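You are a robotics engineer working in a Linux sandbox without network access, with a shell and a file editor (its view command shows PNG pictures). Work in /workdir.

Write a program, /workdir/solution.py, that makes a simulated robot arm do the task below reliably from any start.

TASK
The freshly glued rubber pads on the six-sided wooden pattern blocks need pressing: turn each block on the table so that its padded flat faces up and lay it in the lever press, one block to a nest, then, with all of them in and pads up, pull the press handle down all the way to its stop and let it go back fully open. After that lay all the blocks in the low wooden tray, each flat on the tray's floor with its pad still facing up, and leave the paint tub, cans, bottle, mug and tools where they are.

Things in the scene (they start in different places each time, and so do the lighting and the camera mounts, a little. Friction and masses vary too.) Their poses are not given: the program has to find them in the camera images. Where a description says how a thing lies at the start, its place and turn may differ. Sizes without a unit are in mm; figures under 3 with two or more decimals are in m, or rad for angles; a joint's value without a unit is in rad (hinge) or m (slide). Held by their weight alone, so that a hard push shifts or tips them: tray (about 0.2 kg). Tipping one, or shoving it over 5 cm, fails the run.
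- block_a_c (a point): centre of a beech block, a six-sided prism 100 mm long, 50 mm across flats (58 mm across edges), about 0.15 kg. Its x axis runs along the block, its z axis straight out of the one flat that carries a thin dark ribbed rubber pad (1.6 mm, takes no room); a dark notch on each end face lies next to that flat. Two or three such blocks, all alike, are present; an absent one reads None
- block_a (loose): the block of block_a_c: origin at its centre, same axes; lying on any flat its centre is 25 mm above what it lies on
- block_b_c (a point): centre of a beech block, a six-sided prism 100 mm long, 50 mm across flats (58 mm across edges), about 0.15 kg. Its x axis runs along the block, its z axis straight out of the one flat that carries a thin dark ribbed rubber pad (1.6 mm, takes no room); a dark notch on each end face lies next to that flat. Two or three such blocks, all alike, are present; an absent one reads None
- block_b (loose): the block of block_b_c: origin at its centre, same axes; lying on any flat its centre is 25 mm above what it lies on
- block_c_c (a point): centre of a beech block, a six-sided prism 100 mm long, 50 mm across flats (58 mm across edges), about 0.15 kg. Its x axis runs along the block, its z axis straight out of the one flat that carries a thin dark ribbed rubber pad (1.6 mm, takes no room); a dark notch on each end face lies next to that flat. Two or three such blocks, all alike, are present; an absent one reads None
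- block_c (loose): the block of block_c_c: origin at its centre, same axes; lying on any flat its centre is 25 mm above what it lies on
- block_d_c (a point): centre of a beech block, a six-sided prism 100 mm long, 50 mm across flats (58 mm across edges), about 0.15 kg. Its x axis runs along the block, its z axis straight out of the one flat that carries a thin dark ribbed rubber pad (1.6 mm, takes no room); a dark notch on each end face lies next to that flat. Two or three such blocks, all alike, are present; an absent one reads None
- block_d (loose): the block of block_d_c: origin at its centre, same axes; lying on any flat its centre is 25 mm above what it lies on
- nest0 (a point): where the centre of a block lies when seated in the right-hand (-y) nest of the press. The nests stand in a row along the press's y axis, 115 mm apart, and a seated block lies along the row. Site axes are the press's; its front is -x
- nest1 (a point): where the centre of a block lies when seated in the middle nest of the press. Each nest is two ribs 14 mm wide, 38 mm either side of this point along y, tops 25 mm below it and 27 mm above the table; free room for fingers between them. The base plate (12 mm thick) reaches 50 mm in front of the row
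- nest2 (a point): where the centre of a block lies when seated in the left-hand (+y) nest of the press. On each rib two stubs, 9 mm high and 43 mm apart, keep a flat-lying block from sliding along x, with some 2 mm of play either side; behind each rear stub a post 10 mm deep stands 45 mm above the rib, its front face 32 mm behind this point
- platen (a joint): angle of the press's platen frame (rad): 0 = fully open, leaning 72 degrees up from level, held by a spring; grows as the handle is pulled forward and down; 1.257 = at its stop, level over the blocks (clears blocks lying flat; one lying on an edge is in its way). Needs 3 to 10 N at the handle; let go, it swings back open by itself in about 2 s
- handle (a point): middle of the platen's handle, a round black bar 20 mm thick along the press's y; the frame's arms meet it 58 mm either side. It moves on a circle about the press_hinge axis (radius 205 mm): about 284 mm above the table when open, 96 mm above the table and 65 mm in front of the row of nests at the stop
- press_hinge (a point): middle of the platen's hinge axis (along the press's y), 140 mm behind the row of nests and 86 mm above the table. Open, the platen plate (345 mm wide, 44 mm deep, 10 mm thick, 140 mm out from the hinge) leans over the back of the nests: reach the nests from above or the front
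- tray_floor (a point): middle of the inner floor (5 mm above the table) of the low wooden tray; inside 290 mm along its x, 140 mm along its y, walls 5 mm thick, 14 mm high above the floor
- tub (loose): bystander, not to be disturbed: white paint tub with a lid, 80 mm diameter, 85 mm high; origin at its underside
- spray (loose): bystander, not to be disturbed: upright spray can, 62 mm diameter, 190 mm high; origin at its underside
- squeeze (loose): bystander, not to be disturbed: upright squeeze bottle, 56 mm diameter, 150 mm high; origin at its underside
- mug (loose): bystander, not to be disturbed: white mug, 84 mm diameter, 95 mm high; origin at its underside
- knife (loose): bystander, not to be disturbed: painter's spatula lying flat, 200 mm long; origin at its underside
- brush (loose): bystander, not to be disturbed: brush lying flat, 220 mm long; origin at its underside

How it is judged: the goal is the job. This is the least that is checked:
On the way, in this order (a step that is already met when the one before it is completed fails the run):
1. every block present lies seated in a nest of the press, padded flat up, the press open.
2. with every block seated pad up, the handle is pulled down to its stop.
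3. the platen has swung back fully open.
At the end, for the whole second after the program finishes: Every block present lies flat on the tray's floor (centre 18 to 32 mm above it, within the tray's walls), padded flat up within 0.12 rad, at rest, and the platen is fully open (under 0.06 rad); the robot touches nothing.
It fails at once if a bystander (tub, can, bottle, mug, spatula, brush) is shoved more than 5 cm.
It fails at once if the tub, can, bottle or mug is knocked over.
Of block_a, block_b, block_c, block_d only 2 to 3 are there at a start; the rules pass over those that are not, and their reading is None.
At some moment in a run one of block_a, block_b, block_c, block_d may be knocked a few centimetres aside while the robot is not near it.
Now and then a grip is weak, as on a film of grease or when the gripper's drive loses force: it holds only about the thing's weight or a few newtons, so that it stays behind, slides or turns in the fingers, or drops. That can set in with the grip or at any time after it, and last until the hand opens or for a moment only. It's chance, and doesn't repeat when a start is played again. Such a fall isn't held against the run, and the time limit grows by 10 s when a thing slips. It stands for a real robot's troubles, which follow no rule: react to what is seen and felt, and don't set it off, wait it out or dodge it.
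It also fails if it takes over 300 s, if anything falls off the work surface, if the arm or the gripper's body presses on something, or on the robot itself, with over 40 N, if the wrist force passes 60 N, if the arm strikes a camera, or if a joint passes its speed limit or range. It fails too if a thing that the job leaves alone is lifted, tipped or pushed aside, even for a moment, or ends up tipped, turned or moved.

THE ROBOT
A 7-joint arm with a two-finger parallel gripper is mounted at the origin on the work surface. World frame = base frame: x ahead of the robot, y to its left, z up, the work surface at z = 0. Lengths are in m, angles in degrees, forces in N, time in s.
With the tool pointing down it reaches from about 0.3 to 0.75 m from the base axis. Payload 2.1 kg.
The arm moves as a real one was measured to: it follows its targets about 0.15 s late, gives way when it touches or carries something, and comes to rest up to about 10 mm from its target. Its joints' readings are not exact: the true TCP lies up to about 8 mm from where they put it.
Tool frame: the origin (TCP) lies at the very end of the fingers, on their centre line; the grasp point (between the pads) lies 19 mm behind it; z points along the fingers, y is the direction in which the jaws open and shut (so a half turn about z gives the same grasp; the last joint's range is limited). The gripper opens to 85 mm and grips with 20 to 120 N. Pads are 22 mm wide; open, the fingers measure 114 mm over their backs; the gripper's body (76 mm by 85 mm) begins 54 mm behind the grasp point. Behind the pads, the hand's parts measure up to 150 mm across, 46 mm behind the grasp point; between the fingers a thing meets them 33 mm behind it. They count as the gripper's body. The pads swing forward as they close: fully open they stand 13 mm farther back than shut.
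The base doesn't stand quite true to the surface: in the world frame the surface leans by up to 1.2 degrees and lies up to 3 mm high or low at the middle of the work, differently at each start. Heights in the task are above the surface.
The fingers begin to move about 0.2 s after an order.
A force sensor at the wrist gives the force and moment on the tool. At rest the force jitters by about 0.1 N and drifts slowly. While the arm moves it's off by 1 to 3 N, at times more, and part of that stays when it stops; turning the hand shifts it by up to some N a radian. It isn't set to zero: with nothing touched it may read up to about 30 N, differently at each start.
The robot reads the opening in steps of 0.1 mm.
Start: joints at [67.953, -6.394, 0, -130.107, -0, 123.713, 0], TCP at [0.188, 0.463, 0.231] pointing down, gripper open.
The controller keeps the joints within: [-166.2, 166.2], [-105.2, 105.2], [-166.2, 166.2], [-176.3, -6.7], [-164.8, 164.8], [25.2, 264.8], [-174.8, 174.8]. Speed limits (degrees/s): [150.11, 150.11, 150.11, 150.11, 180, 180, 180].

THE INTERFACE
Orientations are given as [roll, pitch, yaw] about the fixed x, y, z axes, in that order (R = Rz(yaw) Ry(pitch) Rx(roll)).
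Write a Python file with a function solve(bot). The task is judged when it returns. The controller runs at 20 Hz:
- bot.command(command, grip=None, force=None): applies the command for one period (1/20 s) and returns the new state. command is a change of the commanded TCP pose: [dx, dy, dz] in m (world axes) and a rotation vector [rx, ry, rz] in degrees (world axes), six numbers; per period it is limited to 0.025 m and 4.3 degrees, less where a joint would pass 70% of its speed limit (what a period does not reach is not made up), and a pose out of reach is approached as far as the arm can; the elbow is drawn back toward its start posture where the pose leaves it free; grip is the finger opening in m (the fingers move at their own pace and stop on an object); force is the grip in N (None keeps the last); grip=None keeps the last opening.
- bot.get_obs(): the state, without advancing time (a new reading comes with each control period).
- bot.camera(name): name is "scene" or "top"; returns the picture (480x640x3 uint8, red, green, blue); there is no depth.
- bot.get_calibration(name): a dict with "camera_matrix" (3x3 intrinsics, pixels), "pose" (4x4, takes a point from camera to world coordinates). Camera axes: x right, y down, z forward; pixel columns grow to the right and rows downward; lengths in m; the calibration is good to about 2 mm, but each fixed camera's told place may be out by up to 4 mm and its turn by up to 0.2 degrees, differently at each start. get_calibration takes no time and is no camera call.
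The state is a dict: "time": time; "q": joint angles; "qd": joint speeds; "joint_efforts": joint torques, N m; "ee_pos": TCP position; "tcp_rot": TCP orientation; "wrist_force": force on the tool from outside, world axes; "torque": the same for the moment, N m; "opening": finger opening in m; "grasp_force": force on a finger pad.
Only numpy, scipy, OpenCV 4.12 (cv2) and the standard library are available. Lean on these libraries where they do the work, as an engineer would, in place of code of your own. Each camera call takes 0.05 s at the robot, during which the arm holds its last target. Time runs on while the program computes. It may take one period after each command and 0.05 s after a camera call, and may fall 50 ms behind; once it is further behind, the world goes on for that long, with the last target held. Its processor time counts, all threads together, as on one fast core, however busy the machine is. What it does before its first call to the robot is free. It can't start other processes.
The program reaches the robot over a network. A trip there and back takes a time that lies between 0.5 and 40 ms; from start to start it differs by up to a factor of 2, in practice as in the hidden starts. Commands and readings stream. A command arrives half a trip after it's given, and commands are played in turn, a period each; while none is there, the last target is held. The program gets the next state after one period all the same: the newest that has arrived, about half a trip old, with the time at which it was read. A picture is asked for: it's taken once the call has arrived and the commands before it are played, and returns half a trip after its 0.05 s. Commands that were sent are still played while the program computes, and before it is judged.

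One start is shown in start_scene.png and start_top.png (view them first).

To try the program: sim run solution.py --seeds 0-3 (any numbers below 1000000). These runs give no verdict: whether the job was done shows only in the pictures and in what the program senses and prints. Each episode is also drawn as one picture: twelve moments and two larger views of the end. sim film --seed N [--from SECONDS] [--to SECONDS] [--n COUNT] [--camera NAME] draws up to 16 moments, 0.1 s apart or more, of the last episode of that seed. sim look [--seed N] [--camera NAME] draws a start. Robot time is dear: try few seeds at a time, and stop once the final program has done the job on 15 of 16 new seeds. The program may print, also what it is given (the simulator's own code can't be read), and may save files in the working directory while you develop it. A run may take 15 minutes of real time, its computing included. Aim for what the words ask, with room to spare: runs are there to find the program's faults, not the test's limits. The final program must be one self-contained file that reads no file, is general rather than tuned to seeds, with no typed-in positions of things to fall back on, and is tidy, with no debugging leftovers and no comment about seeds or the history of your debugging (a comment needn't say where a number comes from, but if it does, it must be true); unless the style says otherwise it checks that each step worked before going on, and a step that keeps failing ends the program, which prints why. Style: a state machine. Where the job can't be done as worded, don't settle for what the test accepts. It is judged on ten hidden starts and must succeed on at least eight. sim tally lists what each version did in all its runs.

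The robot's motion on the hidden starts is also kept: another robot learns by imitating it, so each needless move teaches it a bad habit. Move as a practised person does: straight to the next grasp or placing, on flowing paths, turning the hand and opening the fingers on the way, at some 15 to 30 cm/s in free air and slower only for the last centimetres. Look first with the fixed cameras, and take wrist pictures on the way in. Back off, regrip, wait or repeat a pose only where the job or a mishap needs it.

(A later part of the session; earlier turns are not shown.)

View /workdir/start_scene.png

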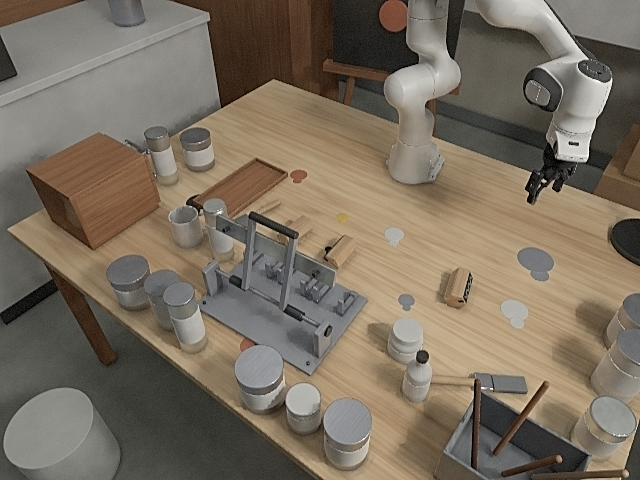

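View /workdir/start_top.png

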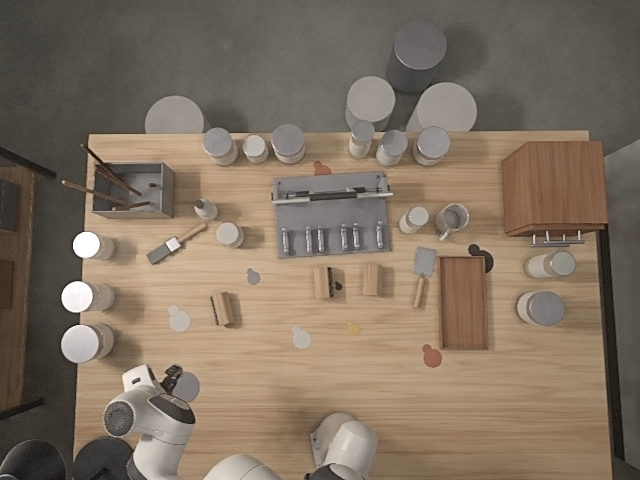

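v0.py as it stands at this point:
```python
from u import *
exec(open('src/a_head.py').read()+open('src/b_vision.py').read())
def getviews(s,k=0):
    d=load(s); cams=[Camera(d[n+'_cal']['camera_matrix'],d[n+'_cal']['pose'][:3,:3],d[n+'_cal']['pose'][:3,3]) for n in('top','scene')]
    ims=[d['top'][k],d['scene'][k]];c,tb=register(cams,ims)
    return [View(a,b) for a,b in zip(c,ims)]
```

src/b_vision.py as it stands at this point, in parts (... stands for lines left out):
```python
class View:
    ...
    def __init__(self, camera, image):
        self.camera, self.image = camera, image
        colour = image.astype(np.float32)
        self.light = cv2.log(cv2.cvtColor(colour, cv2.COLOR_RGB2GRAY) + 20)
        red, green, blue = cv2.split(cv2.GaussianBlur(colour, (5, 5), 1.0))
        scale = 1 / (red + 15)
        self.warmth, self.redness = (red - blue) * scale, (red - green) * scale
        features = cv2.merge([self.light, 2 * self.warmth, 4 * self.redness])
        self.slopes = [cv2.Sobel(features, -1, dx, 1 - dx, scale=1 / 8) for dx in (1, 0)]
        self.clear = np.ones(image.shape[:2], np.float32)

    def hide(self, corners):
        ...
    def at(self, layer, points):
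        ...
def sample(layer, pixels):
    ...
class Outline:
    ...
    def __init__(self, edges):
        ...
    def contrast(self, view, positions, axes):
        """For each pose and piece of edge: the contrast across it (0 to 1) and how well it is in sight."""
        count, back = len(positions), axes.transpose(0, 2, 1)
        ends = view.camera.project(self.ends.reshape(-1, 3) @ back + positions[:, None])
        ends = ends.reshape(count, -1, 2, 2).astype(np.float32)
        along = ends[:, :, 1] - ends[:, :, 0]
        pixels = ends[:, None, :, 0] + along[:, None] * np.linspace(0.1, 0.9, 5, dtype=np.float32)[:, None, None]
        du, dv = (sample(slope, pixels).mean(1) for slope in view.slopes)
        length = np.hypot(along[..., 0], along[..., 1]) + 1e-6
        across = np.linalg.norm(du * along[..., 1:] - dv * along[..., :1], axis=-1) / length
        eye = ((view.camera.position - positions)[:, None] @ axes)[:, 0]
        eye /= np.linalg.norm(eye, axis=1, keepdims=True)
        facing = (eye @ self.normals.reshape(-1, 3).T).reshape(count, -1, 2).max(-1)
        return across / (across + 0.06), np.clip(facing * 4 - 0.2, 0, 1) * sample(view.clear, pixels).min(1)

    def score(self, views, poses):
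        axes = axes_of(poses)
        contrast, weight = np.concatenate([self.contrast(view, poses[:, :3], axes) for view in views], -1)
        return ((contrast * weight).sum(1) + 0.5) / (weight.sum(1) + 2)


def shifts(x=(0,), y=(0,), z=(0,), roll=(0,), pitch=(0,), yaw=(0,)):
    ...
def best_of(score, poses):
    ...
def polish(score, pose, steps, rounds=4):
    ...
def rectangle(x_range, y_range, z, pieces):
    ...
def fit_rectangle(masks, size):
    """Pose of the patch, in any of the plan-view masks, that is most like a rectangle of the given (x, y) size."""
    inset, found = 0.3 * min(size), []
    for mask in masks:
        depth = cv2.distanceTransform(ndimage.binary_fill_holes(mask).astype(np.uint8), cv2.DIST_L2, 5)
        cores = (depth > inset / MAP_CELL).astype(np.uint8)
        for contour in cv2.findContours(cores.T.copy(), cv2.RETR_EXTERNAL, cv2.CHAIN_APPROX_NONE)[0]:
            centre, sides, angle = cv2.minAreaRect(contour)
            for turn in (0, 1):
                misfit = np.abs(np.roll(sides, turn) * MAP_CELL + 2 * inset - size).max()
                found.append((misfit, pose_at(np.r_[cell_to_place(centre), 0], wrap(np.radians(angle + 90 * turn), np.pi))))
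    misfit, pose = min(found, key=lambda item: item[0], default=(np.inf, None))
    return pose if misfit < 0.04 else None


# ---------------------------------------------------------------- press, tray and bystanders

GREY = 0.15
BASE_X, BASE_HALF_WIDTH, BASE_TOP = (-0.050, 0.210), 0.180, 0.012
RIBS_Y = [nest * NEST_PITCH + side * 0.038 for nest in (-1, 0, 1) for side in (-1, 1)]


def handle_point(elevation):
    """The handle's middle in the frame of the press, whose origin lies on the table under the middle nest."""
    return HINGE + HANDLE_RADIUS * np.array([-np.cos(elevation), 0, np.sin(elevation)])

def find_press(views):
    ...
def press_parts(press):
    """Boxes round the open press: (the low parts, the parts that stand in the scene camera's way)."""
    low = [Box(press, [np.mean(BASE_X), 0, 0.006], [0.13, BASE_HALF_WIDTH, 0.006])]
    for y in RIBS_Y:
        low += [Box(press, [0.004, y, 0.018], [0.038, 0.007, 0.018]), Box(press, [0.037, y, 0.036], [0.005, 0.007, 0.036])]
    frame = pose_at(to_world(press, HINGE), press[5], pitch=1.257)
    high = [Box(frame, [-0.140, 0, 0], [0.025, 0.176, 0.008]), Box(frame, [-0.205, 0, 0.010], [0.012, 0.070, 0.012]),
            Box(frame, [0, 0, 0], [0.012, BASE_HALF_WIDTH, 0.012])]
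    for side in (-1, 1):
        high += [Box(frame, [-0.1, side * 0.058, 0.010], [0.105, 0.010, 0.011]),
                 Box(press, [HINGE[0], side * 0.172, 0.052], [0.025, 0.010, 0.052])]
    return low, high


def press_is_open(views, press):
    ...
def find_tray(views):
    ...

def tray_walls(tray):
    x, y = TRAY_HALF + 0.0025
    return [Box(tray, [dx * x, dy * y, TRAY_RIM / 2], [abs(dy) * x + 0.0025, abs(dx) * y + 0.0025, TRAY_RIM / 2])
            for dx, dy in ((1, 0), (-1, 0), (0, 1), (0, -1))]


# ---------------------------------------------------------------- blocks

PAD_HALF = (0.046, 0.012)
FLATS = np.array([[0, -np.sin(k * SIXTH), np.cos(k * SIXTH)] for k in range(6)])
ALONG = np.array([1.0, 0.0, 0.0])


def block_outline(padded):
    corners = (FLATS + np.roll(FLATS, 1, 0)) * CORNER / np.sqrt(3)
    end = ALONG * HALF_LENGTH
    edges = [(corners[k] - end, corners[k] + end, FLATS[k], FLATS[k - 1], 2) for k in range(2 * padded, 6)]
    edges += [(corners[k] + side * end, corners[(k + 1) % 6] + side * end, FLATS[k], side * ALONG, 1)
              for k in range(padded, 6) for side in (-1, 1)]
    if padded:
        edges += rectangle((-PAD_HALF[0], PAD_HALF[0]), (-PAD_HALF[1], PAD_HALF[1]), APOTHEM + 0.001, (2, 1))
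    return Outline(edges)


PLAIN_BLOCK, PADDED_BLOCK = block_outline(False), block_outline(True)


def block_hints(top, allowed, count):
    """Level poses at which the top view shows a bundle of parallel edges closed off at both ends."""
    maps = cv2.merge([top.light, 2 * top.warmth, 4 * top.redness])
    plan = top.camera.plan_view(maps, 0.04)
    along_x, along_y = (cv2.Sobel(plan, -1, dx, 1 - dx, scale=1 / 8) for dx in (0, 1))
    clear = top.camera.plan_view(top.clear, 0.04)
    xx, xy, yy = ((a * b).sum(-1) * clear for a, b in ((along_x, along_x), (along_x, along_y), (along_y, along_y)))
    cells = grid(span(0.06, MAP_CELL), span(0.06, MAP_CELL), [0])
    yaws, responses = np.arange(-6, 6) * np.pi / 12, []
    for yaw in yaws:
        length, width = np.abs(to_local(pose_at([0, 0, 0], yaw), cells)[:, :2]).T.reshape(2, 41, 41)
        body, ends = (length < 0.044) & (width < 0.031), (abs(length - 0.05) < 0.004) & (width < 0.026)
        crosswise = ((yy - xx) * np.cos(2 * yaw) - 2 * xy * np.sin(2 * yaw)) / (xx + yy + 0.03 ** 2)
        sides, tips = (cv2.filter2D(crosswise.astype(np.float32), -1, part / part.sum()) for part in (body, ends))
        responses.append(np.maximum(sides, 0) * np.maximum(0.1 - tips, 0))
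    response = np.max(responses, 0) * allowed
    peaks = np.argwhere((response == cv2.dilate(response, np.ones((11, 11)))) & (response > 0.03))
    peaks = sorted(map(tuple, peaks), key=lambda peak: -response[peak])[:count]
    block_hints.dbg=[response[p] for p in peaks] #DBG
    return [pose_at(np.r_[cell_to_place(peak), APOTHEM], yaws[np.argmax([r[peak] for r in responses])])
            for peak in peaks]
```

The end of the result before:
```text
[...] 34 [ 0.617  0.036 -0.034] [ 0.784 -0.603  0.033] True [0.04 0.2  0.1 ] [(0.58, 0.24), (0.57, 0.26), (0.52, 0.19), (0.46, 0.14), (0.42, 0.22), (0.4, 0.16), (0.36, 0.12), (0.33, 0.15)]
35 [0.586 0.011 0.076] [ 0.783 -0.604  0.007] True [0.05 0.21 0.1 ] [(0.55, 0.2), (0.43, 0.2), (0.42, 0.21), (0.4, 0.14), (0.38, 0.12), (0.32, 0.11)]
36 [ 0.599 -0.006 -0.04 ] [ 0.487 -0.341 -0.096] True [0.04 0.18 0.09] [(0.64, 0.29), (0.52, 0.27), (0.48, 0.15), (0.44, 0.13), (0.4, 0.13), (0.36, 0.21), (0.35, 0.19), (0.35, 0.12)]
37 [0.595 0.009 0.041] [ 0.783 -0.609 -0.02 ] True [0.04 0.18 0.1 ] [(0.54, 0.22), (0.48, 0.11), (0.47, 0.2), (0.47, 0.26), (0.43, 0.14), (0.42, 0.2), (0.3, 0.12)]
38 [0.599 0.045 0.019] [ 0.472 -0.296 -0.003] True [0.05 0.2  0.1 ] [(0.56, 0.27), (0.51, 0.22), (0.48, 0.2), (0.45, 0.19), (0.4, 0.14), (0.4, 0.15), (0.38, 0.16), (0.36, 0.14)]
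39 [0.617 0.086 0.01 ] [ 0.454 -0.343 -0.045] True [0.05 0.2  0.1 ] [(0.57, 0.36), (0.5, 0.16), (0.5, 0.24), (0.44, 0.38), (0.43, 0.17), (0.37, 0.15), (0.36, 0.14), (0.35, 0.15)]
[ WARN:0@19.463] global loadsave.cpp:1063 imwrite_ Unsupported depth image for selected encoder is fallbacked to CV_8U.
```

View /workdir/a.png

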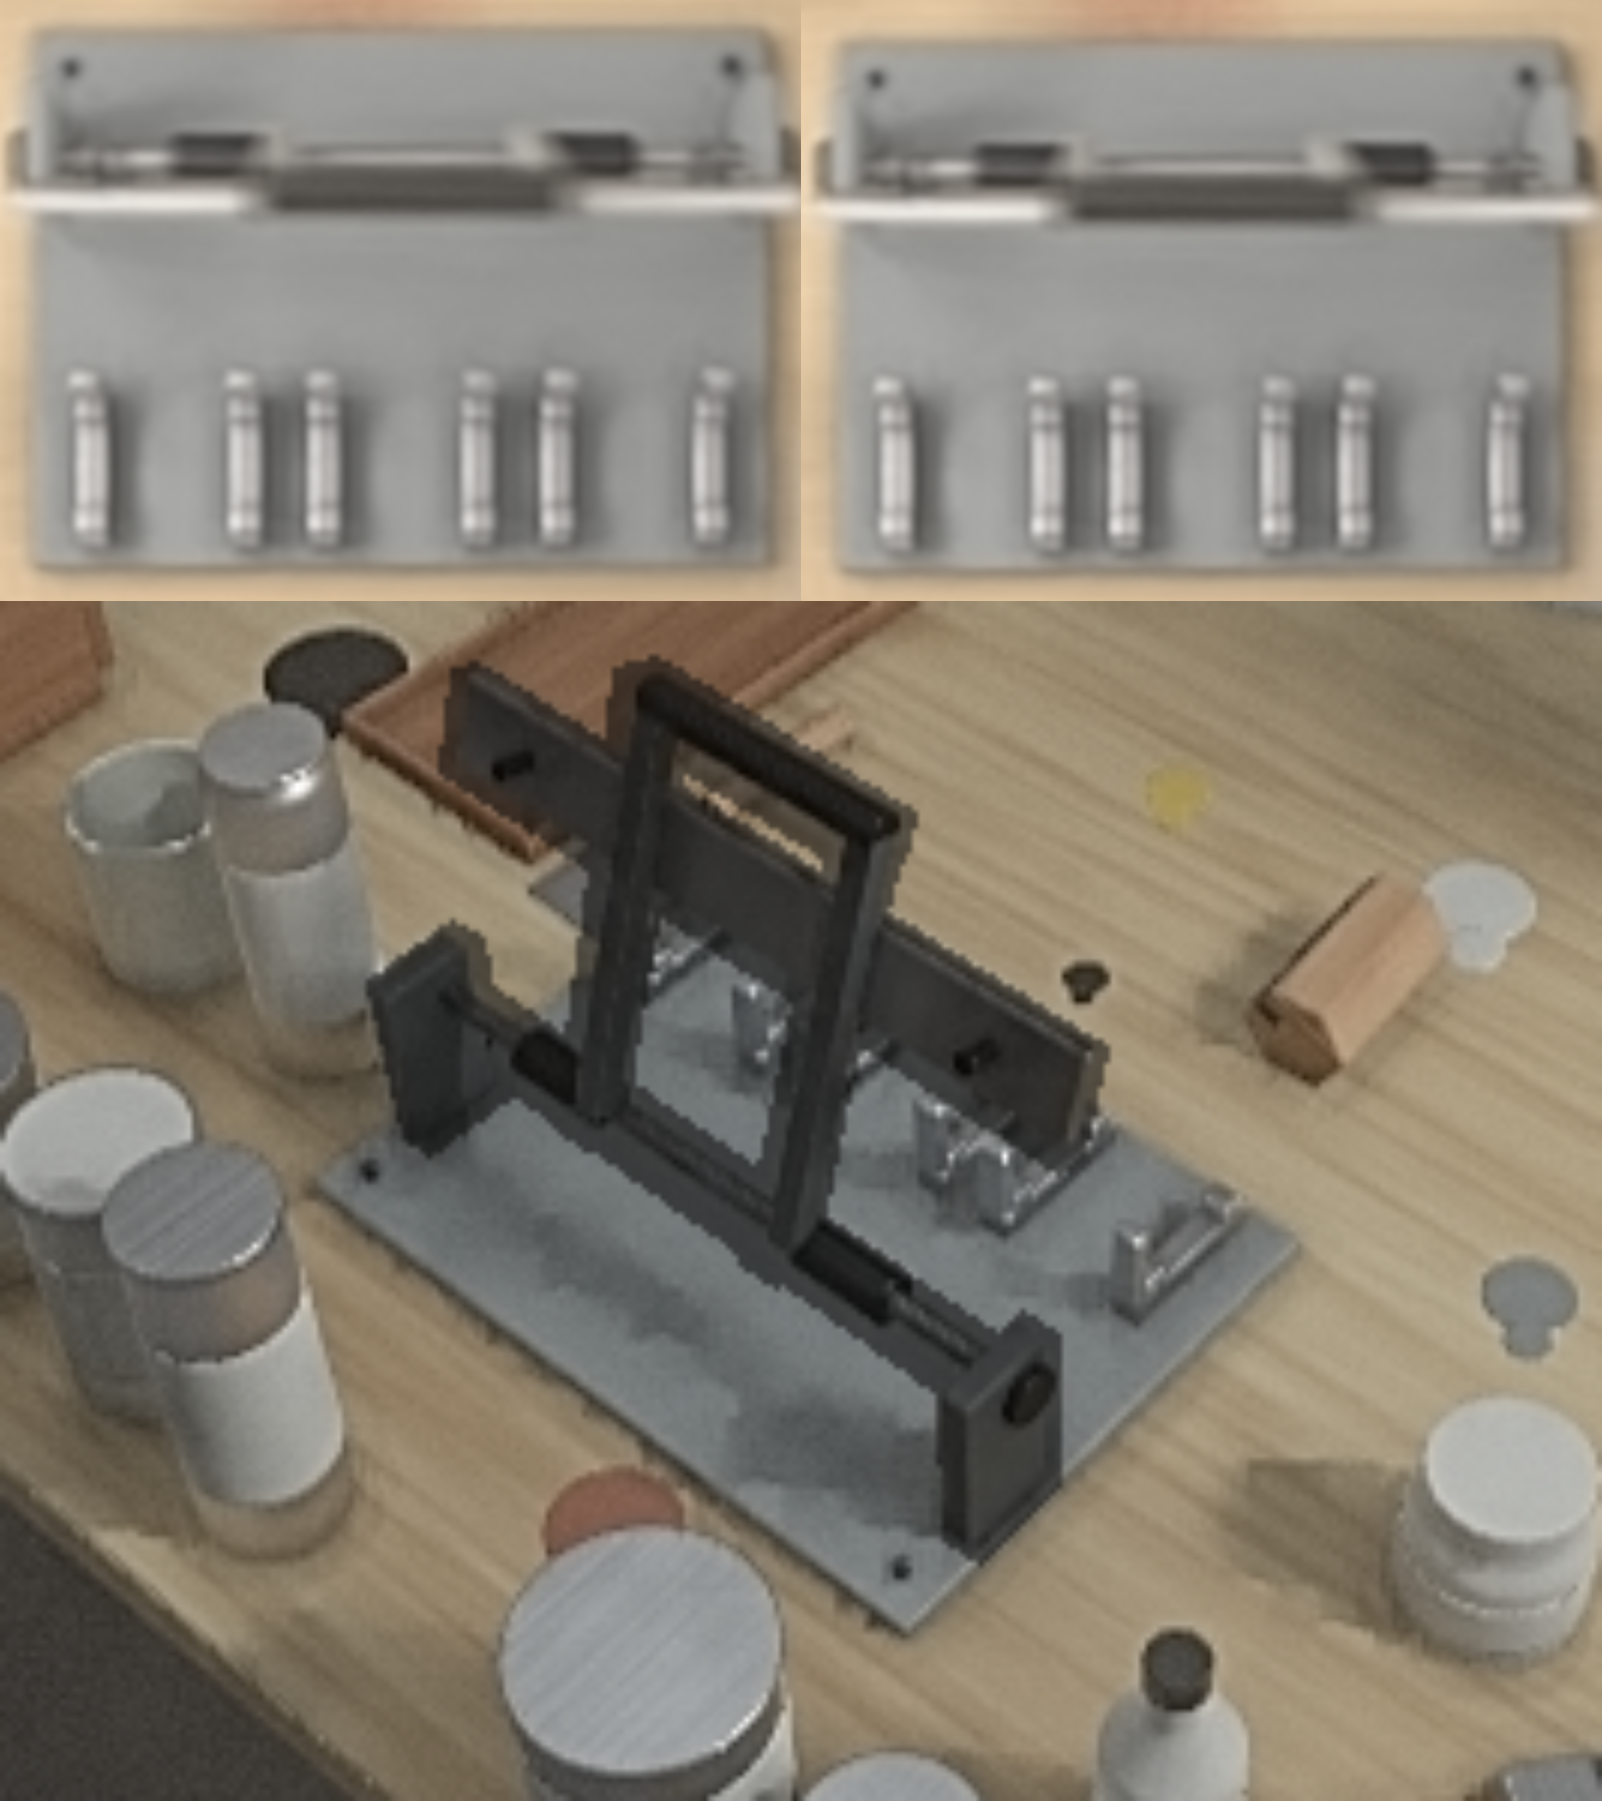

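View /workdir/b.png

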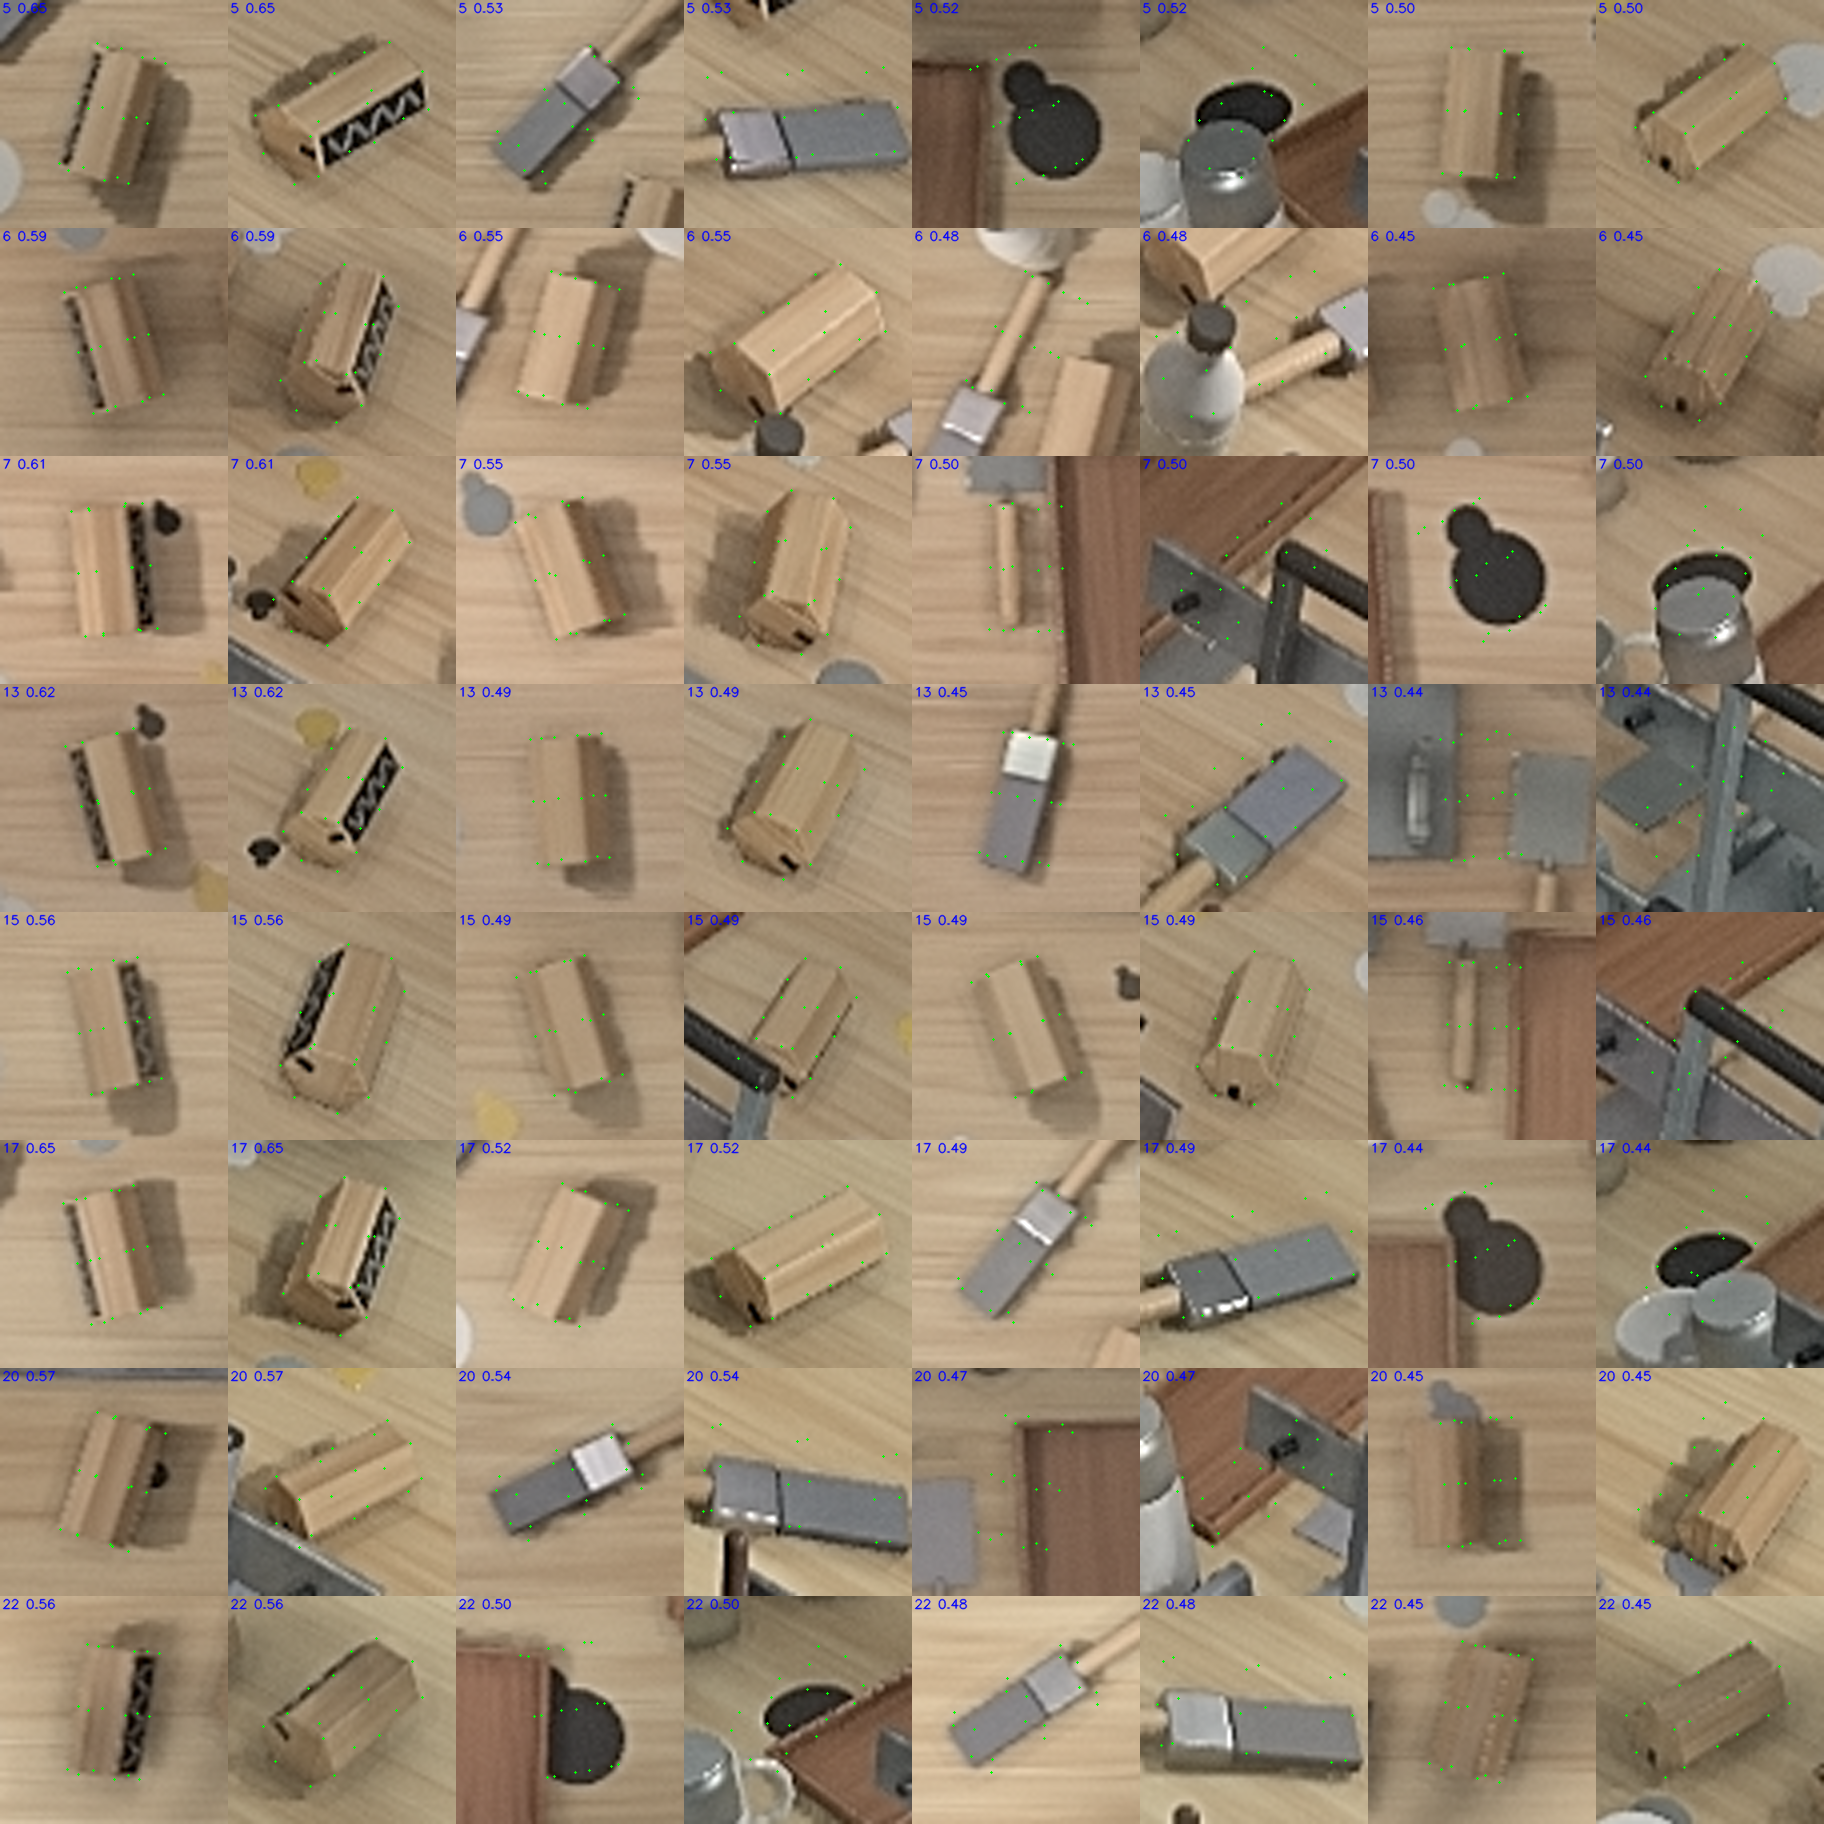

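```bash
cd /workdir; rm -f a.png b.png; python3 - <<'E'
s=open('src/b_vision.py').read()
s=s.replace("(-0.050, 0.210), 0.180","(-0.050, 0.215), 0.1825").replace("[0.13, BASE_HALF_WIDTH","[np.ptp(BASE_X) / 2, BASE_HALF_WIDTH")
s=s.replace('''            centre, sides, angle = cv2.minAreaRect(contour)
''','''            if contour.min() == 0 or (contour + 1 == MAP_SHAPE).any():
                continue
            centre, sides, angle = cv2.minAreaRect(contour)
''')
s=s.replace('''        du, dv = (sample(slope, pixels).mean(1) for slope in view.slopes)
        length = np.hypot(along[..., 0], along[..., 1]) + 1e-6
        across = np.linalg.norm(du * along[..., 1:] - dv * along[..., :1], axis=-1) / length
''','''        du, dv, busy = (sample(layer, pixels).mean(1) for layer in (*view.slopes, view.steepness))
        length = np.hypot(along[..., 0], along[..., 1]) + 1e-6
        across = np.linalg.norm(du * along[..., 1:] - dv * along[..., :1], axis=-1) / length
        contrast = across / (across + 0.05) * (across / (busy + 1e-4)) ** 2
''').replace("return across / (across + 0.06), np.clip","return contrast, np.clip").replace("+ 0.5) / (weight.sum(1) + 2)","+ 0.4) / (weight.sum(1) + 2)")
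s=s.replace('''        self.clear = np.ones''','''        self.steepness = cv2.sqrt(cv2.transform(self.slopes[0] ** 2 + self.slopes[1] ** 2, np.ones((1, 3))))
        self.table_warmth = np.percentile(camera.plan_view(self.warmth)[::4, ::4], 65)
        self.clear = np.ones''')
a=s.index("PAD_HALF ="); b=s.index("def block_hints")
s=s[:a]+'''FLATS = np.array([[0, -np.sin(k * SIXTH), np.cos(k * SIXTH)] for k in range(6)])
CORNERS = (FLATS + np.roll(FLATS, 1, 0)) * CORNER / np.sqrt(3)
ALONG = np.array([1.0, 0.0, 0.0])
ENDS = np.array([-ALONG, ALONG])
BLOCK_CORNERS = (CORNERS + ENDS[:, None] * HALF_LENGTH).reshape(-1, 3)
BLOCK_OUTLINE = Outline(
    [(*(CORNERS[k] + ENDS * HALF_LENGTH), FLATS[k], FLATS[k - 1], 2) for k in range(6)]
    + [(*(CORNERS[[k - 1, k]] + end * HALF_LENGTH), FLATS[k - 1], end, 1) for k in range(6) for end in ENDS])
FLAT_POINTS = FLATS[:, None] * APOTHEM + span(0.036, 0.009)[:, None] * ALONG
NOTCH_POINTS = ENDS[:, None] * HALF_LENGTH + FLATS * 0.017


def block_evidence(views, poses):
    """For each pose, and each of its six flats taken as the padded one, how well the pictures agree."""
    axes, positions = axes_of(poses), poses[:, :3]
    flats, notches = ((points.reshape(-1, 3) @ axes.transpose(0, 2, 1) + positions[:, None])
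                      .reshape(len(poses), *points.shape) for points in (FLAT_POINTS, NOTCH_POINTS))
    faces, total, marks = 0, 0.3, 0
    for view in views:
        eye = ((view.camera.position - positions)[:, None] @ axes)[:, 0]
        eye /= np.linalg.norm(eye, axis=1, keepdims=True)
        pixels = view.camera.project(flats)
        light, warmth, clear = (sample(layer, pixels) for layer in (view.light, view.warmth, view.clear))
        share = clear / (clear.sum(-1, keepdims=True) + 1e-3)
        weight = np.clip(eye @ FLATS.T * 3 - 0.3, 0, 1) * clear.mean(-1)
        shade = (light * share).sum(-1)
        darkness = np.where(weight > 0.1, shade, 0).max(1, keepdims=True) - shade
        ripple = (np.abs(np.diff(light)) * share[..., 1:] * clear[..., :-1]).sum(-1)
        tint = (np.clip((warmth - view.table_warmth) / 0.04, -3, 1) * share).sum(-1)
        wood = 0.6 * tint + 0.6 - 1.5 * ripple / (ripple + 0.06) - np.clip((darkness - 0.5) * 4, 0, 1)
        pad = np.minimum(np.clip((darkness - 0.35) * 4, -1.5, 1), np.clip((ripple - 0.04) * 25, -1, 1))
        faces = faces + (wood * weight).sum(1, keepdims=True) + (pad - wood) * weight
        total = total + weight.sum(1, keepdims=True)

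        pixels = view.camera.project(notches)
        light, clear = sample(view.light, pixels), sample(view.clear, pixels)
        end_shade = (light * clear).sum(-1, keepdims=True) / (clear.sum(-1, keepdims=True) + 1e-3)
        facing = np.clip(eye @ ENDS.T * 5 - 0.5, 0, 1)[..., None]
        marks = marks + (np.clip((end_shade - light - 0.2) * 3, -0.6, 1) * clear * facing).sum(1)
    return BLOCK_OUTLINE.score(views, poses)[:, None] + 0.25 * faces / total + 0.1 * marks


def block_score(views, poses):
    return block_evidence(views, poses).max(1)


def fit_level_block(views, guess, reach=0.012, turn=0.16):
    """The best pose of a block lying on a flat near the guess, and its score."""
    score = partial(block_score, views)
    pose, _ = best_of(score, guess + shifts(span(reach, 0.004), span(reach, 0.004), yaw=span(turn, 0.08)))
    return polish(score, pose, [0.002, 0.002, 0, 0, 0, 0.04], 3)


'''+s[b:]
s=s.replace('''# ---------------------------------------------------------------- blocks''','''def find_tools(top, press):
    """Boxes round the spatula and the brush, each a grey head on a wooden handle."""
    grey = cv2.erode((top.camera.plan_view(top.warmth) < 0.08).astype(np.uint8), np.ones((5, 5)))
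    places = cell_to_place(np.argwhere(grey[::2, ::2]) * 2)
    places = np.c_[places, np.zeros(len(places))]
    places = places[press_parts(press)[0][0].distance(places) > 0.015]
    starts = (np.c_[places, np.zeros_like(places)][:, None] + shifts(yaw=np.arange(36) * np.pi / 18)).reshape(-1, 6)
    boxes = []
    for (half_x, half_y, thickness), length in (((0.041, 0.031, 0.002), 0.200), ((0.052, 0.019, 0.014), 0.220)):
        tail = length - half_x
        head = grid(np.linspace(-1, 1, 4) * (half_x - 0.007), [0.007 - half_y, half_y - 0.007], [thickness])
        wood = np.r_[grid([half_x + 0.02, half_x + 0.05], [0], [0.01]), [[-half_x - 0.01, 0, 0]],
                     grid([-0.02, 0.02], [-half_y - 0.01, half_y + 0.01], [0])]
        outline = Outline(rectangle((-half_x, half_x), (-half_y, half_y), thickness, (3, 1))
                          + rectangle((half_x + 0.012, tail), (-0.009, 0.009), 0.009, (3, 1)))

        def colours(poses):
            warm = top.at(top.warmth, np.r_[head, wood] @ axes_of(poses).transpose(0, 2, 1) + poses[:, None, :3])
            warm = np.clip(warm, 0.05, 0.2) / 0.15
            return warm[:, len(head):].mean(1) - warm[:, :len(head)].mean(1)

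        def score(poses):
            return outline.score([top], poses) + 0.5 * colours(poses)

        rough = np.concatenate([colours(part) for part in np.array_split(starts, len(starts) // 20000 + 1)])
        pose, _ = best_of(score, starts[np.argsort(-rough)[:1500]])
        pose, value = polish(score, pose, [0.003, 0.003, 0, 0, 0, 0.06])
        find_tools.dbg.append(value) #DBG
        if value > 0.6:
            boxes += [Box(pose, [0, 0, 0], [half_x, half_y, thickness + 0.006]),
                      Box(pose, [(half_x + tail) / 2, 0, 0], [(tail - half_x) / 2, 0.010, 0.020])]
    return boxes
find_tools.dbg=[] #DBG


def find_cans(views, press, tools):
    """Cylinders round the pale upright things: what is grey in both views from the table upward."""
    top, scene = views
    places = np.c_[cell_to_place(grid(*(range(0, size, 2) for size in MAP_SHAPE))), np.zeros(np.prod(MAP_SHAPE) // 4)]
    for box in [press_parts(press)[0][0], *tools]:
        places = places[box.distance(places) > 0.025]
    places = places[top.at(top.warmth, places + 0.06 * UP) < GREY + 0.03]
    ring = np.array([[np.cos(angle), np.sin(angle), 0] for angle in np.arange(12) * np.pi / 6])
    found = []
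    for radius, shoulder, height in ((0.031, 0.190, 0.190), (0.041, 0.088, 0.095), (0.028, 0.100, 0.150)):
        inside = np.concatenate([ring * (radius - 0.004) + z * UP for z in np.linspace(0.015, shoulder - 0.004, 5)])
        fill = np.min([np.clip((view.table_warmth - 0.03 - view.at(view.warmth, places[:, None] + inside)) / 0.08, 0, 1)
                       .mean(1) for view in views], 0)
        left = fill > 0.88
        for can in found:
            left &= np.linalg.norm((places - can.centre)[:, :2], axis=1) > can.half[0] + radius - 0.01
        while left.any():
            best = np.argmax(fill * left)
            gaps = np.linalg.norm(places - places[best], axis=1)
            found.append(Can(places[left & (gaps < 0.025) & (fill > fill[best] - 0.02), :2].mean(0), radius, height))
            left &= gaps > 2 * radius
    return found


# ---------------------------------------------------------------- blocks''')
s=s.replace('''        crosswise = ((yy - xx) * np.cos(2 * yaw) - 2 * xy * np.sin(2 * yaw)) / (xx + yy + 0.03 ** 2)
        sides, tips = (cv2.filter2D(crosswise.astype(np.float32), -1, part / part.sum()) for part in (body, ends))''','''        crosswise = cv2.addWeighted(cosine, np.cos(2 * yaw), sine, np.sin(2 * yaw), 0)
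        sides, tips = (cv2.filter2D(crosswise, -1, (part / part.sum()).astype(np.float32)) for part in (body, ends))''')
s=s.replace('''    cells = grid(span(0.06, MAP_CELL), span(0.06, MAP_CELL), [0])
''','''    cosine, sine = (cv2.pyrDown(part / (xx + yy + 0.03 ** 2)) for part in (yy - xx, -2 * xy))
    cells = grid(span(0.06, 2 * MAP_CELL), span(0.06, 2 * MAP_CELL), [0])
''').replace("reshape(2, 41, 41)","reshape(2, 21, 21)").replace("np.max(responses, 0) * allowed","np.max(responses, 0) * allowed.reshape(sine.shape)").replace("np.ones((11, 11))","np.ones((7, 7))").replace("cell_to_place(peak), APOTHEM","cell_to_place(2 * np.array(peak)), APOTHEM")
s=s.replace("    places = np.c_[cell_to_place(grid(*(range(0, size, 2) for size in MAP_SHAPE))), np.zeros(np.prod(MAP_SHAPE) // 4)]\n","    places = PLACES\n").replace("GREY = 0.15\n","GREY = 0.15\nPLACES = grid(*(origin + np.arange(0, size, 2) * MAP_CELL for origin, size in zip(MAP_ORIGIN, MAP_SHAPE)), [0])\n")
open('src/b_vision.py','w').write(s)
E
cat > v1.py <<'E'
from v0 import *
from multiprocessing import Pool
def one(s):
    V=getviews(s);t=time.time();pr=find_press(V);tr=find_tray(V);tools=find_tools(V[0],pr);cans=find_cans(V,pr,tools);t1=time.time()
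    for b in press_parts(pr)[1]+cans:
        for v in V: v.hide(b.corners())
    P=PLACES;r=np.hypot(P[:,0],P[:,1]);al=(r>.28)&(r<.8)
    for b in [press_parts(pr)[0][0],Box(tr,[0,0,0],[.15,.075,.02])]+tools+cans: al&=b.distance(P)>.018
    H=block_hints(V[0],al,8);t2=time.time();R=[]
    for h,r in zip(H,block_hints.dbg):
        p,v=fit_level_block(V,h,.024,.24);R.append((v,r,p,np.linalg.norm((p-h)[:2])))
    R.sort(key=lambda a:-a[0]);K=[]
    for a in R:
        if all(np.linalg.norm(a[2][:2]-b[2][:2])>.05 for b in K):K.append(a)
    txt=str((s,np.round(find_tools.dbg[-2:],2).tolist(),np.round([t1-t,t2-t1,time.time()-t2],2).tolist(),[(round(float(a[0]),2),round(float(a[1]),2),round(a[3]*1e3)) for a in K[:4]]))
    im=cv2.resize(V[0].image[...,::-1],None,fx=2,fy=2)
    def dr(c,col): cv2.polylines(im,[cv2.convexHull(np.round(V[0].camera.project(c)*2+.5).astype(np.int32))],True,col,2)
    for b in tools+tray_walls(tr):dr(b.corners(),(255,0,0))
    for b in cans:dr(b.corners(),{.19:(0,0,255),.095:(0,255,255),.15:(255,0,255)}[round(b.half[1]*2,3)])
    cr=[]
    for a in K:
        if a[0]>.3:
            e=block_evidence(V,a[2][None])[0];o=np.sort(e)
            if a[0]>.4:dr(to_world(a[2],BLOCK_CORNERS),(0,255,0))
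            cr.append((a[0],o[-1]-o[-2],np.hstack([crop(v,a[2][:3],[to_world(a[2],BLOCK_CORNERS)],r=24,txt=f"{s} {a[0]:.2f} k{e.argmax()} {o[-1]-o[-2]:.2f}") for v in V])))
    return txt,cv2.resize(im[260:740,220:1060],None,fx=.46,fy=.46,interpolation=cv2.INTER_AREA),cr
O=Pool(4).map(one,range(80))
for o in O:print(o[0])
sheet([o[1] for o in O[:40]],5,'a.png');sheet([o[1] for o in O[40:]],5,'c.png')
C=sum((o[2] for o in O),[]);C.sort(key=lambda a:a[0]);D=sorted(C[35:],key=lambda a:a[1])
sheet([c[2] for c in C[:35]+D[:15]],5,'b.png')
E
OMP_NUM_THREADS=1 python3 v1.py
```

```text
(0, [0.93, 0.93], [0.19, 0.07, 0.27], [(0.85, 0.28, 3), (0.57, 0.3, 27), (0.26, 0.11, 24), (0.23, 0.08, 23)])
(1, [0.81, 0.97], [0.17, 0.07, 0.28], [(0.77, 0.25, 4), (0.72, 0.18, 6), (0.39, 0.11, 15), (0.37, 0.09, 24)])
(2, [0.92, 0.93], [0.18, 0.07, 0.29], [(0.79, 0.29, 24), (0.79, 0.21, 2), (0.59, 0.13, 3), (0.44, 0.13, 35)])
(3, [0.92, 0.93], [0.19, 0.08, 0.29], [(0.85, 0.24, 20), (0.7, 0.28, 16), (0.28, 0.1, 15), (0.28, 0.12, 6)])
(4, [0.88, 0.91], [0.17, 0.06, 0.26], [(0.87, 0.24, 8), (0.86, 0.26, 12), (0.77, 0.26, 10), (0.29, 0.08, 26)])
(5, [0.92, 0.94], [0.22, 0.07, 0.29], [(0.84, 0.21, 13), (0.69, 0.14, 4), (0.37, 0.09, 9), (0.33, 0.11, 4)])
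(6, [0.91, 0.97], [0.17, 0.07, 0.3], [(0.71, 0.2, 6), (0.7, 0.17, 5), (0.6, 0.15, 11), (0.45, 0.11, 19)])
(7, [0.89, 0.94], [0.21, 0.07, 0.31], [(0.83, 0.17, 13), (0.4, 0.17, 18), (0.31, 0.09, 1), (0.27, 0.09, 18)])
(8, [1.07, 1.03], [0.22, 0.08, 0.29], [(0.79, 0.21, 16), (0.67, 0.22, 6), (0.36, 0.07, 16), (0.33, 0.09, 22)])
(9, [0.87, 0.91], [0.14, 0.07, 0.28], [(0.89, 0.31, 1), (0.71, 0.2, 6), (0.45, 0.08, 21), (0.38, 0.12, 29)])
(10, [0.93, 0.99], [0.2, 0.07, 0.28], [(0.67, 0.24, 16), (0.64, 0.32, 28), (0.58, 0.24, 28), (0.52, 0.12, 12)])
(11, [0.82, 0.96], [0.17, 0.07, 0.28], [(0.85, 0.28, 3), (0.78, 0.22, 10), (0.42, 0.14, 19), (0.33, 0.13, 24)])
(12, [0.9, 0.97], [0.2, 0.08, 0.29], [(0.9, 0.3, 0), (0.72, 0.22, 8), (0.37, 0.12, 20), (0.32, 0.09, 26)])
(13, [0.9, 1.05], [0.19, 0.07, 0.28], [(0.82, 0.2, 2), (0.51, 0.14, 30), (0.41, 0.14, 7), (0.4, 0.11, 14)])
(14, [0.9, 1.03], [0.2, 0.07, 0.27], [(0.73, 0.15, 7), (0.67, 0.2, 20), (0.61, 0.2, 5), (0.48, 0.13, 25)])
(15, [0.91, 0.92], [0.16, 0.07, 0.27], [(0.76, 0.14, 5), (0.65, 0.13, 10), (0.56, 0.17, 8), (0.46, 0.1, 15)])
(16, [0.91, 0.95], [0.18, 0.07, 0.29], [(0.86, 0.25, 3), (0.74, 0.2, 17), (0.7, 0.2, 3), (0.37, 0.08, 26)])
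(17, [0.89, 0.92], [0.2, 0.07, 0.28], [(0.84, 0.3, 13), (0.73, 0.16, 9), (0.56, 0.23, 29), (0.44, 0.08, 19)])
(18, [0.93, 0.96], [0.22, 0.07, 0.3], [(0.8, 0.21, 6), (0.68, 0.16, 6), (0.55, 0.13, 1), (0.42, 0.11, 13)])
(19, [0.85, 0.94], [0.17, 0.07, 0.28], [(0.84, 0.31, 4), (0.55, 0.26, 15), (0.34, 0.12, 7), (0.3, 0.1, 26)])
(20, [0.82, 1.01], [0.2, 0.07, 0.28], [(0.69, 0.19, 14), (0.57, 0.25, 28), (0.42, 0.12, 28), (0.41, 0.12, 21)])
(21, [0.8, 0.63], [0.15, 0.07, 0.3], [(0.9, 0.3, 9), (0.7, 0.23, 4), (0.53, 0.11, 23), (0.41, 0.11, 26)])
(22, [0.96, 0.9], [0.19, 0.07, 0.28], [(0.76, 0.16, 11), (0.64, 0.11, 3), (0.62, 0.12, 6), (0.46, 0.09, 20)])
(23, [0.93, 0.95], [0.18, 0.07, 0.28], [(0.88, 0.29, 22), (0.7, 0.16, 14), (0.49, 0.11, 5), (0.42, 0.14, 7)])
(24, [0.82, 0.92], [0.2, 0.08, 0.3], [(0.67, 0.22, 11), (0.62, 0.19, 28), (0.52, 0.11, 27), (0.44, 0.09, 4)])
(25, [0.89, 1.01], [0.17, 0.07, 0.27], [(0.88, 0.24, 6), (0.7, 0.21, 3), (0.39, 0.13, 11), (0.27, 0.08, 15)])
(26, [0.99, 1.01], [0.17, 0.07, 0.27], [(0.83, 0.2, 9), (0.67, 0.19, 5), (0.46, 0.13, 16), (0.3, 0.11, 22)])
(27, [0.89, 0.95], [0.21, 0.07, 0.28], [(0.84, 0.23, 7), (0.72, 0.2, 2), (0.52, 0.24, 28), (0.47, 0.12, 20)])
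(28, [0.95, 0.95], [0.19, 0.07, 0.27], [(0.74, 0.15, 4), (0.64, 0.14, 3), (0.4, 0.12, 24), (0.4, 0.09, 8)])
(29, [0.99, 0.96], [0.17, 0.06, 0.27], [(0.79, 0.19, 19), (0.73, 0.22, 16), (0.47, 0.11, 11), (0.47, 0.09, 25)])
(30, [0.8, 0.88], [0.19, 0.07, 0.3], [(0.83, 0.16, 3), (0.7, 0.15, 5), (0.63, 0.15, 5), (0.48, 0.13, 25)])
(31, [0.89, 0.92], [0.19, 0.07, 0.28], [(0.86, 0.21, 4), (0.67, 0.16, 3), (0.38, 0.1, 4), (0.35, 0.13, 3)])
(32, [0.76, 0.99], [0.2, 0.07, 0.31], [(0.83, 0.34, 28), (0.46, 0.18, 18), (0.38, 0.1, 28), (0.38, 0.11, 9)])
(33, [0.83, 0.97], [0.19, 0.07, 0.29], [(0.86, 0.27, 27), (0.64, 0.22, 28), (0.47, 0.14, 9), (0.39, 0.12, 16)])
(34, [0.81, 0.77], [0.15, 0.07, 0.3], [(0.73, 0.17, 9), (0.71, 0.13, 8), (0.65, 0.2, 4), (0.42, 0.12, 21)])
(35, [0.88, 0.89], [0.16, 0.07, 0.28], [(0.63, 0.14, 2), (0.42, 0.12, 11), (0.4, 0.09, 19), (0.32, 0.08, 23)])
(36, [1.0, 1.05], [0.2, 0.08, 0.28], [(0.84, 0.2, 9), (0.65, 0.2, 1), (0.47, 0.11, 12), (0.43, 0.11, 14)])
(37, [0.96, 0.88], [0.17, 0.07, 0.29], [(0.64, 0.16, 3), (0.53, 0.22, 37), (0.38, 0.08, 13), (0.31, 0.08, 24)])
(38, [0.8, 0.99], [0.16, 0.07, 0.26], [(0.78, 0.21, 1), (0.72, 0.16, 7), (0.42, 0.12, 6), (0.28, 0.1, 10)])
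(39, [0.92, 0.95], [0.17, 0.06, 0.27], [(0.75, 0.23, 15), (0.64, 0.21, 14), (0.51, 0.12, 23), (0.45, 0.09, 21)])
(40, [0.96, 0.78], [0.16, 0.07, 0.29], [(0.8, 0.16, 10), (0.55, 0.16, 11), (0.44, 0.1, 21), (0.34, 0.08, 14)])
(41, [0.72, 0.92], [0.14, 0.07, 0.28], [(0.81, 0.21, 7), (0.73, 0.22, 28), (0.66, 0.14, 28), (0.42, 0.13, 21)])
(42, [0.77, 0.97], [0.15, 0.07, 0.28], [(0.84, 0.2, 10), (0.77, 0.17, 3), (0.46, 0.11, 26), (0.41, 0.15, 16)])
(43, [0.96, 0.94], [0.18, 0.08, 0.27], [(0.82, 0.25, 3), (0.76, 0.25, 27), (0.45, 0.1, 5), (0.37, 0.09, 9)])
(44, [0.75, 0.97], [0.17, 0.07, 0.28], [(0.64, 0.2, 2), (0.46, 0.28, 25), (0.38, 0.1, 23), (0.38, 0.1, 13)])
(45, [0.84, 0.86], [0.16, 0.07, 0.29], [(0.75, 0.19, 8), (0.74, 0.2, 13), (0.62, 0.12, 7), (0.39, 0.08, 10)])
(46, [0.96, 0.99], [0.2, 0.08, 0.29], [(0.83, 0.22, 8), (0.81, 0.16, 3), (0.63, 0.16, 0), (0.42, 0.1, 29)])
(47, [0.94, 0.87], [0.2, 0.08, 0.31], [(0.81, 0.21, 8), (0.49, 0.12, 19), (0.47, 0.22, 23), (0.43, 0.09, 24)])
(48, [0.92, 0.91], [0.19, 0.07, 0.27], [(0.7, 0.18, 15), (0.61, 0.14, 10), (0.55, 0.12, 7), (0.29, 0.1, 19)])
(49, [0.77, 0.8], [0.17, 0.07, 0.29], [(0.79, 0.12, 11), (0.67, 0.13, 10), (0.36, 0.11, 28), (0.22, 0.11, 25)])
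(50, [0.97, 0.95], [0.18, 0.07, 0.28], [(0.76, 0.16, 3), (0.71, 0.18, 13), (0.39, 0.11, 4), (0.39, 0.11, 26)])
(51, [0.79, 0.9], [0.21, 0.08, 0.28], [(0.86, 0.34, 5), (0.77, 0.16, 14), (0.66, 0.15, 5), (0.44, 0.08, 27)])
(52, [1.08, 0.99], [0.19, 0.08, 0.3], [(0.84, 0.25, 9), (0.71, 0.21, 5), (0.38, 0.09, 24), (0.35, 0.15, 25)])
(53, [0.89, 0.99], [0.19, 0.07, 0.28], [(0.83, 0.18, 9), (0.67, 0.11, 3), (0.54, 0.2, 29), (0.3, 0.1, 31)])
(54, [0.9, 0.93], [0.19, 0.07, 0.28], [(0.8, 0.13, 5), (0.72, 0.22, 13), (0.39, 0.1, 34), (0.3, 0.08, 8)])
(55, [0.86, 0.98], [0.19, 0.07, 0.3], [(0.8, 0.2, 2), (0.67, 0.14, 7), (0.58, 0.15, 8), (0.31, 0.1, 8)])
(56, [0.94, 0.95], [0.18, 0.06, 0.26], [(0.88, 0.29, 9), (0.73, 0.29, 4), (0.39, 0.1, 34), (0.31, 0.1, 28)])
(57, [0.85, 0.92], [0.2, 0.08, 0.28], [(0.85, 0.19, 7), (0.74, 0.15, 6), (0.72, 0.21, 4), (0.49, 0.12, 20)])
(58, [0.81, 0.81], [0.15, 0.06, 0.26], [(0.8, 0.18, 1), (0.66, 0.12, 17), (0.38, 0.09, 23), (0.36, 0.09, 27)])
(59, [0.89, 0.94], [0.17, 0.08, 0.29], [(0.84, 0.17, 9), (0.76, 0.19, 4), (0.62, 0.1, 2), (0.42, 0.11, 7)])
(60, [0.95, 0.92], [0.22, 0.07, 0.29], [(0.7, 0.22, 27), (0.65, 0.17, 16), (0.44, 0.11, 18), (0.38, 0.1, 24)])
(61, [0.86, 0.97], [0.18, 0.07, 0.29], [(0.82, 0.16, 20), (0.8, 0.22, 2), (0.67, 0.27, 28), (0.44, 0.09, 18)])
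(62, [0.94, 0.95], [0.18, 0.07, 0.28], [(0.82, 0.21, 3), (0.75, 0.16, 22), (0.5, 0.13, 3), (0.46, 0.09, 21)])
(63, [0.86, 0.87], [0.15, 0.08, 0.28], [(0.83, 0.17, 2), (0.72, 0.16, 3), (0.47, 0.08, 28), (0.45, 0.11, 5)])
(64, [0.83, 0.96], [0.17, 0.08, 0.29], [(0.87, 0.18, 11), (0.57, 0.18, 5), (0.45, 0.13, 25), (0.35, 0.13, 2)])
(65, [1.01, 0.93], [0.19, 0.07, 0.27], [(0.73, 0.2, 5), (0.72, 0.21, 4), (0.44, 0.1, 24), (0.34, 0.12, 34)])
(66, [0.97, 0.61], [0.22, 0.08, 0.29], [(0.87, 0.18, 19), (0.78, 0.18, 2), (0.7, 0.17, 14), (0.38, 0.1, 14)])
(67, [0.79, 0.89], [0.19, 0.07, 0.28], [(0.81, 0.14, 6), (0.78, 0.18, 7), (0.76, 0.24, 4), (0.43, 0.1, 5)])
(68, [0.95, 0.91], [0.19, 0.07, 0.31], [(0.88, 0.23, 7), (0.54, 0.25, 28), (0.38, 0.11, 22), (0.36, 0.1, 23)])
(69, [0.91, 0.96], [0.17, 0.08, 0.3], [(0.79, 0.21, 2), (0.5, 0.1, 17), (0.44, 0.1, 3), (0.39, 0.1, 12)])
(70, [0.83, 0.87], [0.17, 0.07, 0.28], [(0.74, 0.23, 28), (0.6, 0.17, 18), (0.53, 0.12, 1), (0.39, 0.1, 27)])
(71, [0.65, 0.88], [0.15, 0.07, 0.28], [(0.64, 0.13, 24), (0.53, 0.19, 28), (0.47, 0.13, 11), (0.26, 0.08, 32)])
(72, [0.71, 0.87], [0.13, 0.07, 0.28], [(0.77, 0.17, 7), (0.64, 0.1, 2), (0.64, 0.11, 20), (0.4, 0.1, 28)])
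(73, [1.04, 0.98], [0.19, 0.07, 0.3], [(0.85, 0.25, 10), (0.78, 0.25, 27), (0.44, 0.11, 22), (0.35, 0.07, 25)])
(74, [0.94, 0.97], [0.2, 0.08, 0.28], [(0.89, 0.27, 4), (0.57, 0.21, 23), (0.43, 0.1, 27), (0.37, 0.1, 8)])
(75, [0.96, 0.97], [0.19, 0.07, 0.27], [(0.87, 0.29, 12), (0.7, 0.19, 26), (0.4, 0.09, 16), (0.4, 0.11, 19)])
(76, [0.8, 0.87], [0.14, 0.07, 0.28], [(0.73, 0.19, 6), (0.68, 0.15, 19), (0.41, 0.1, 27), (0.38, 0.09, 23)])
(77, [0.99, 0.96], [0.2, 0.07, 0.28], [(0.85, 0.21, 12), (0.81, 0.16, 16), (0.38, 0.09, 2), (0.23, 0.08, 5)])
(78, [1.01, 0.97], [0.2, 0.08, 0.32], [(0.83, 0.31, 10), (0.76, 0.18, 28), (0.72, 0.14, 6), (0.44, 0.13, 25)])
(79, [0.85, 0.84], [0.16, 0.09, 0.29], [(0.77, 0.12, 4), (0.65, 0.19, 4), (0.63, 0.26, 29), (0.37, 0.1, 17)])
```

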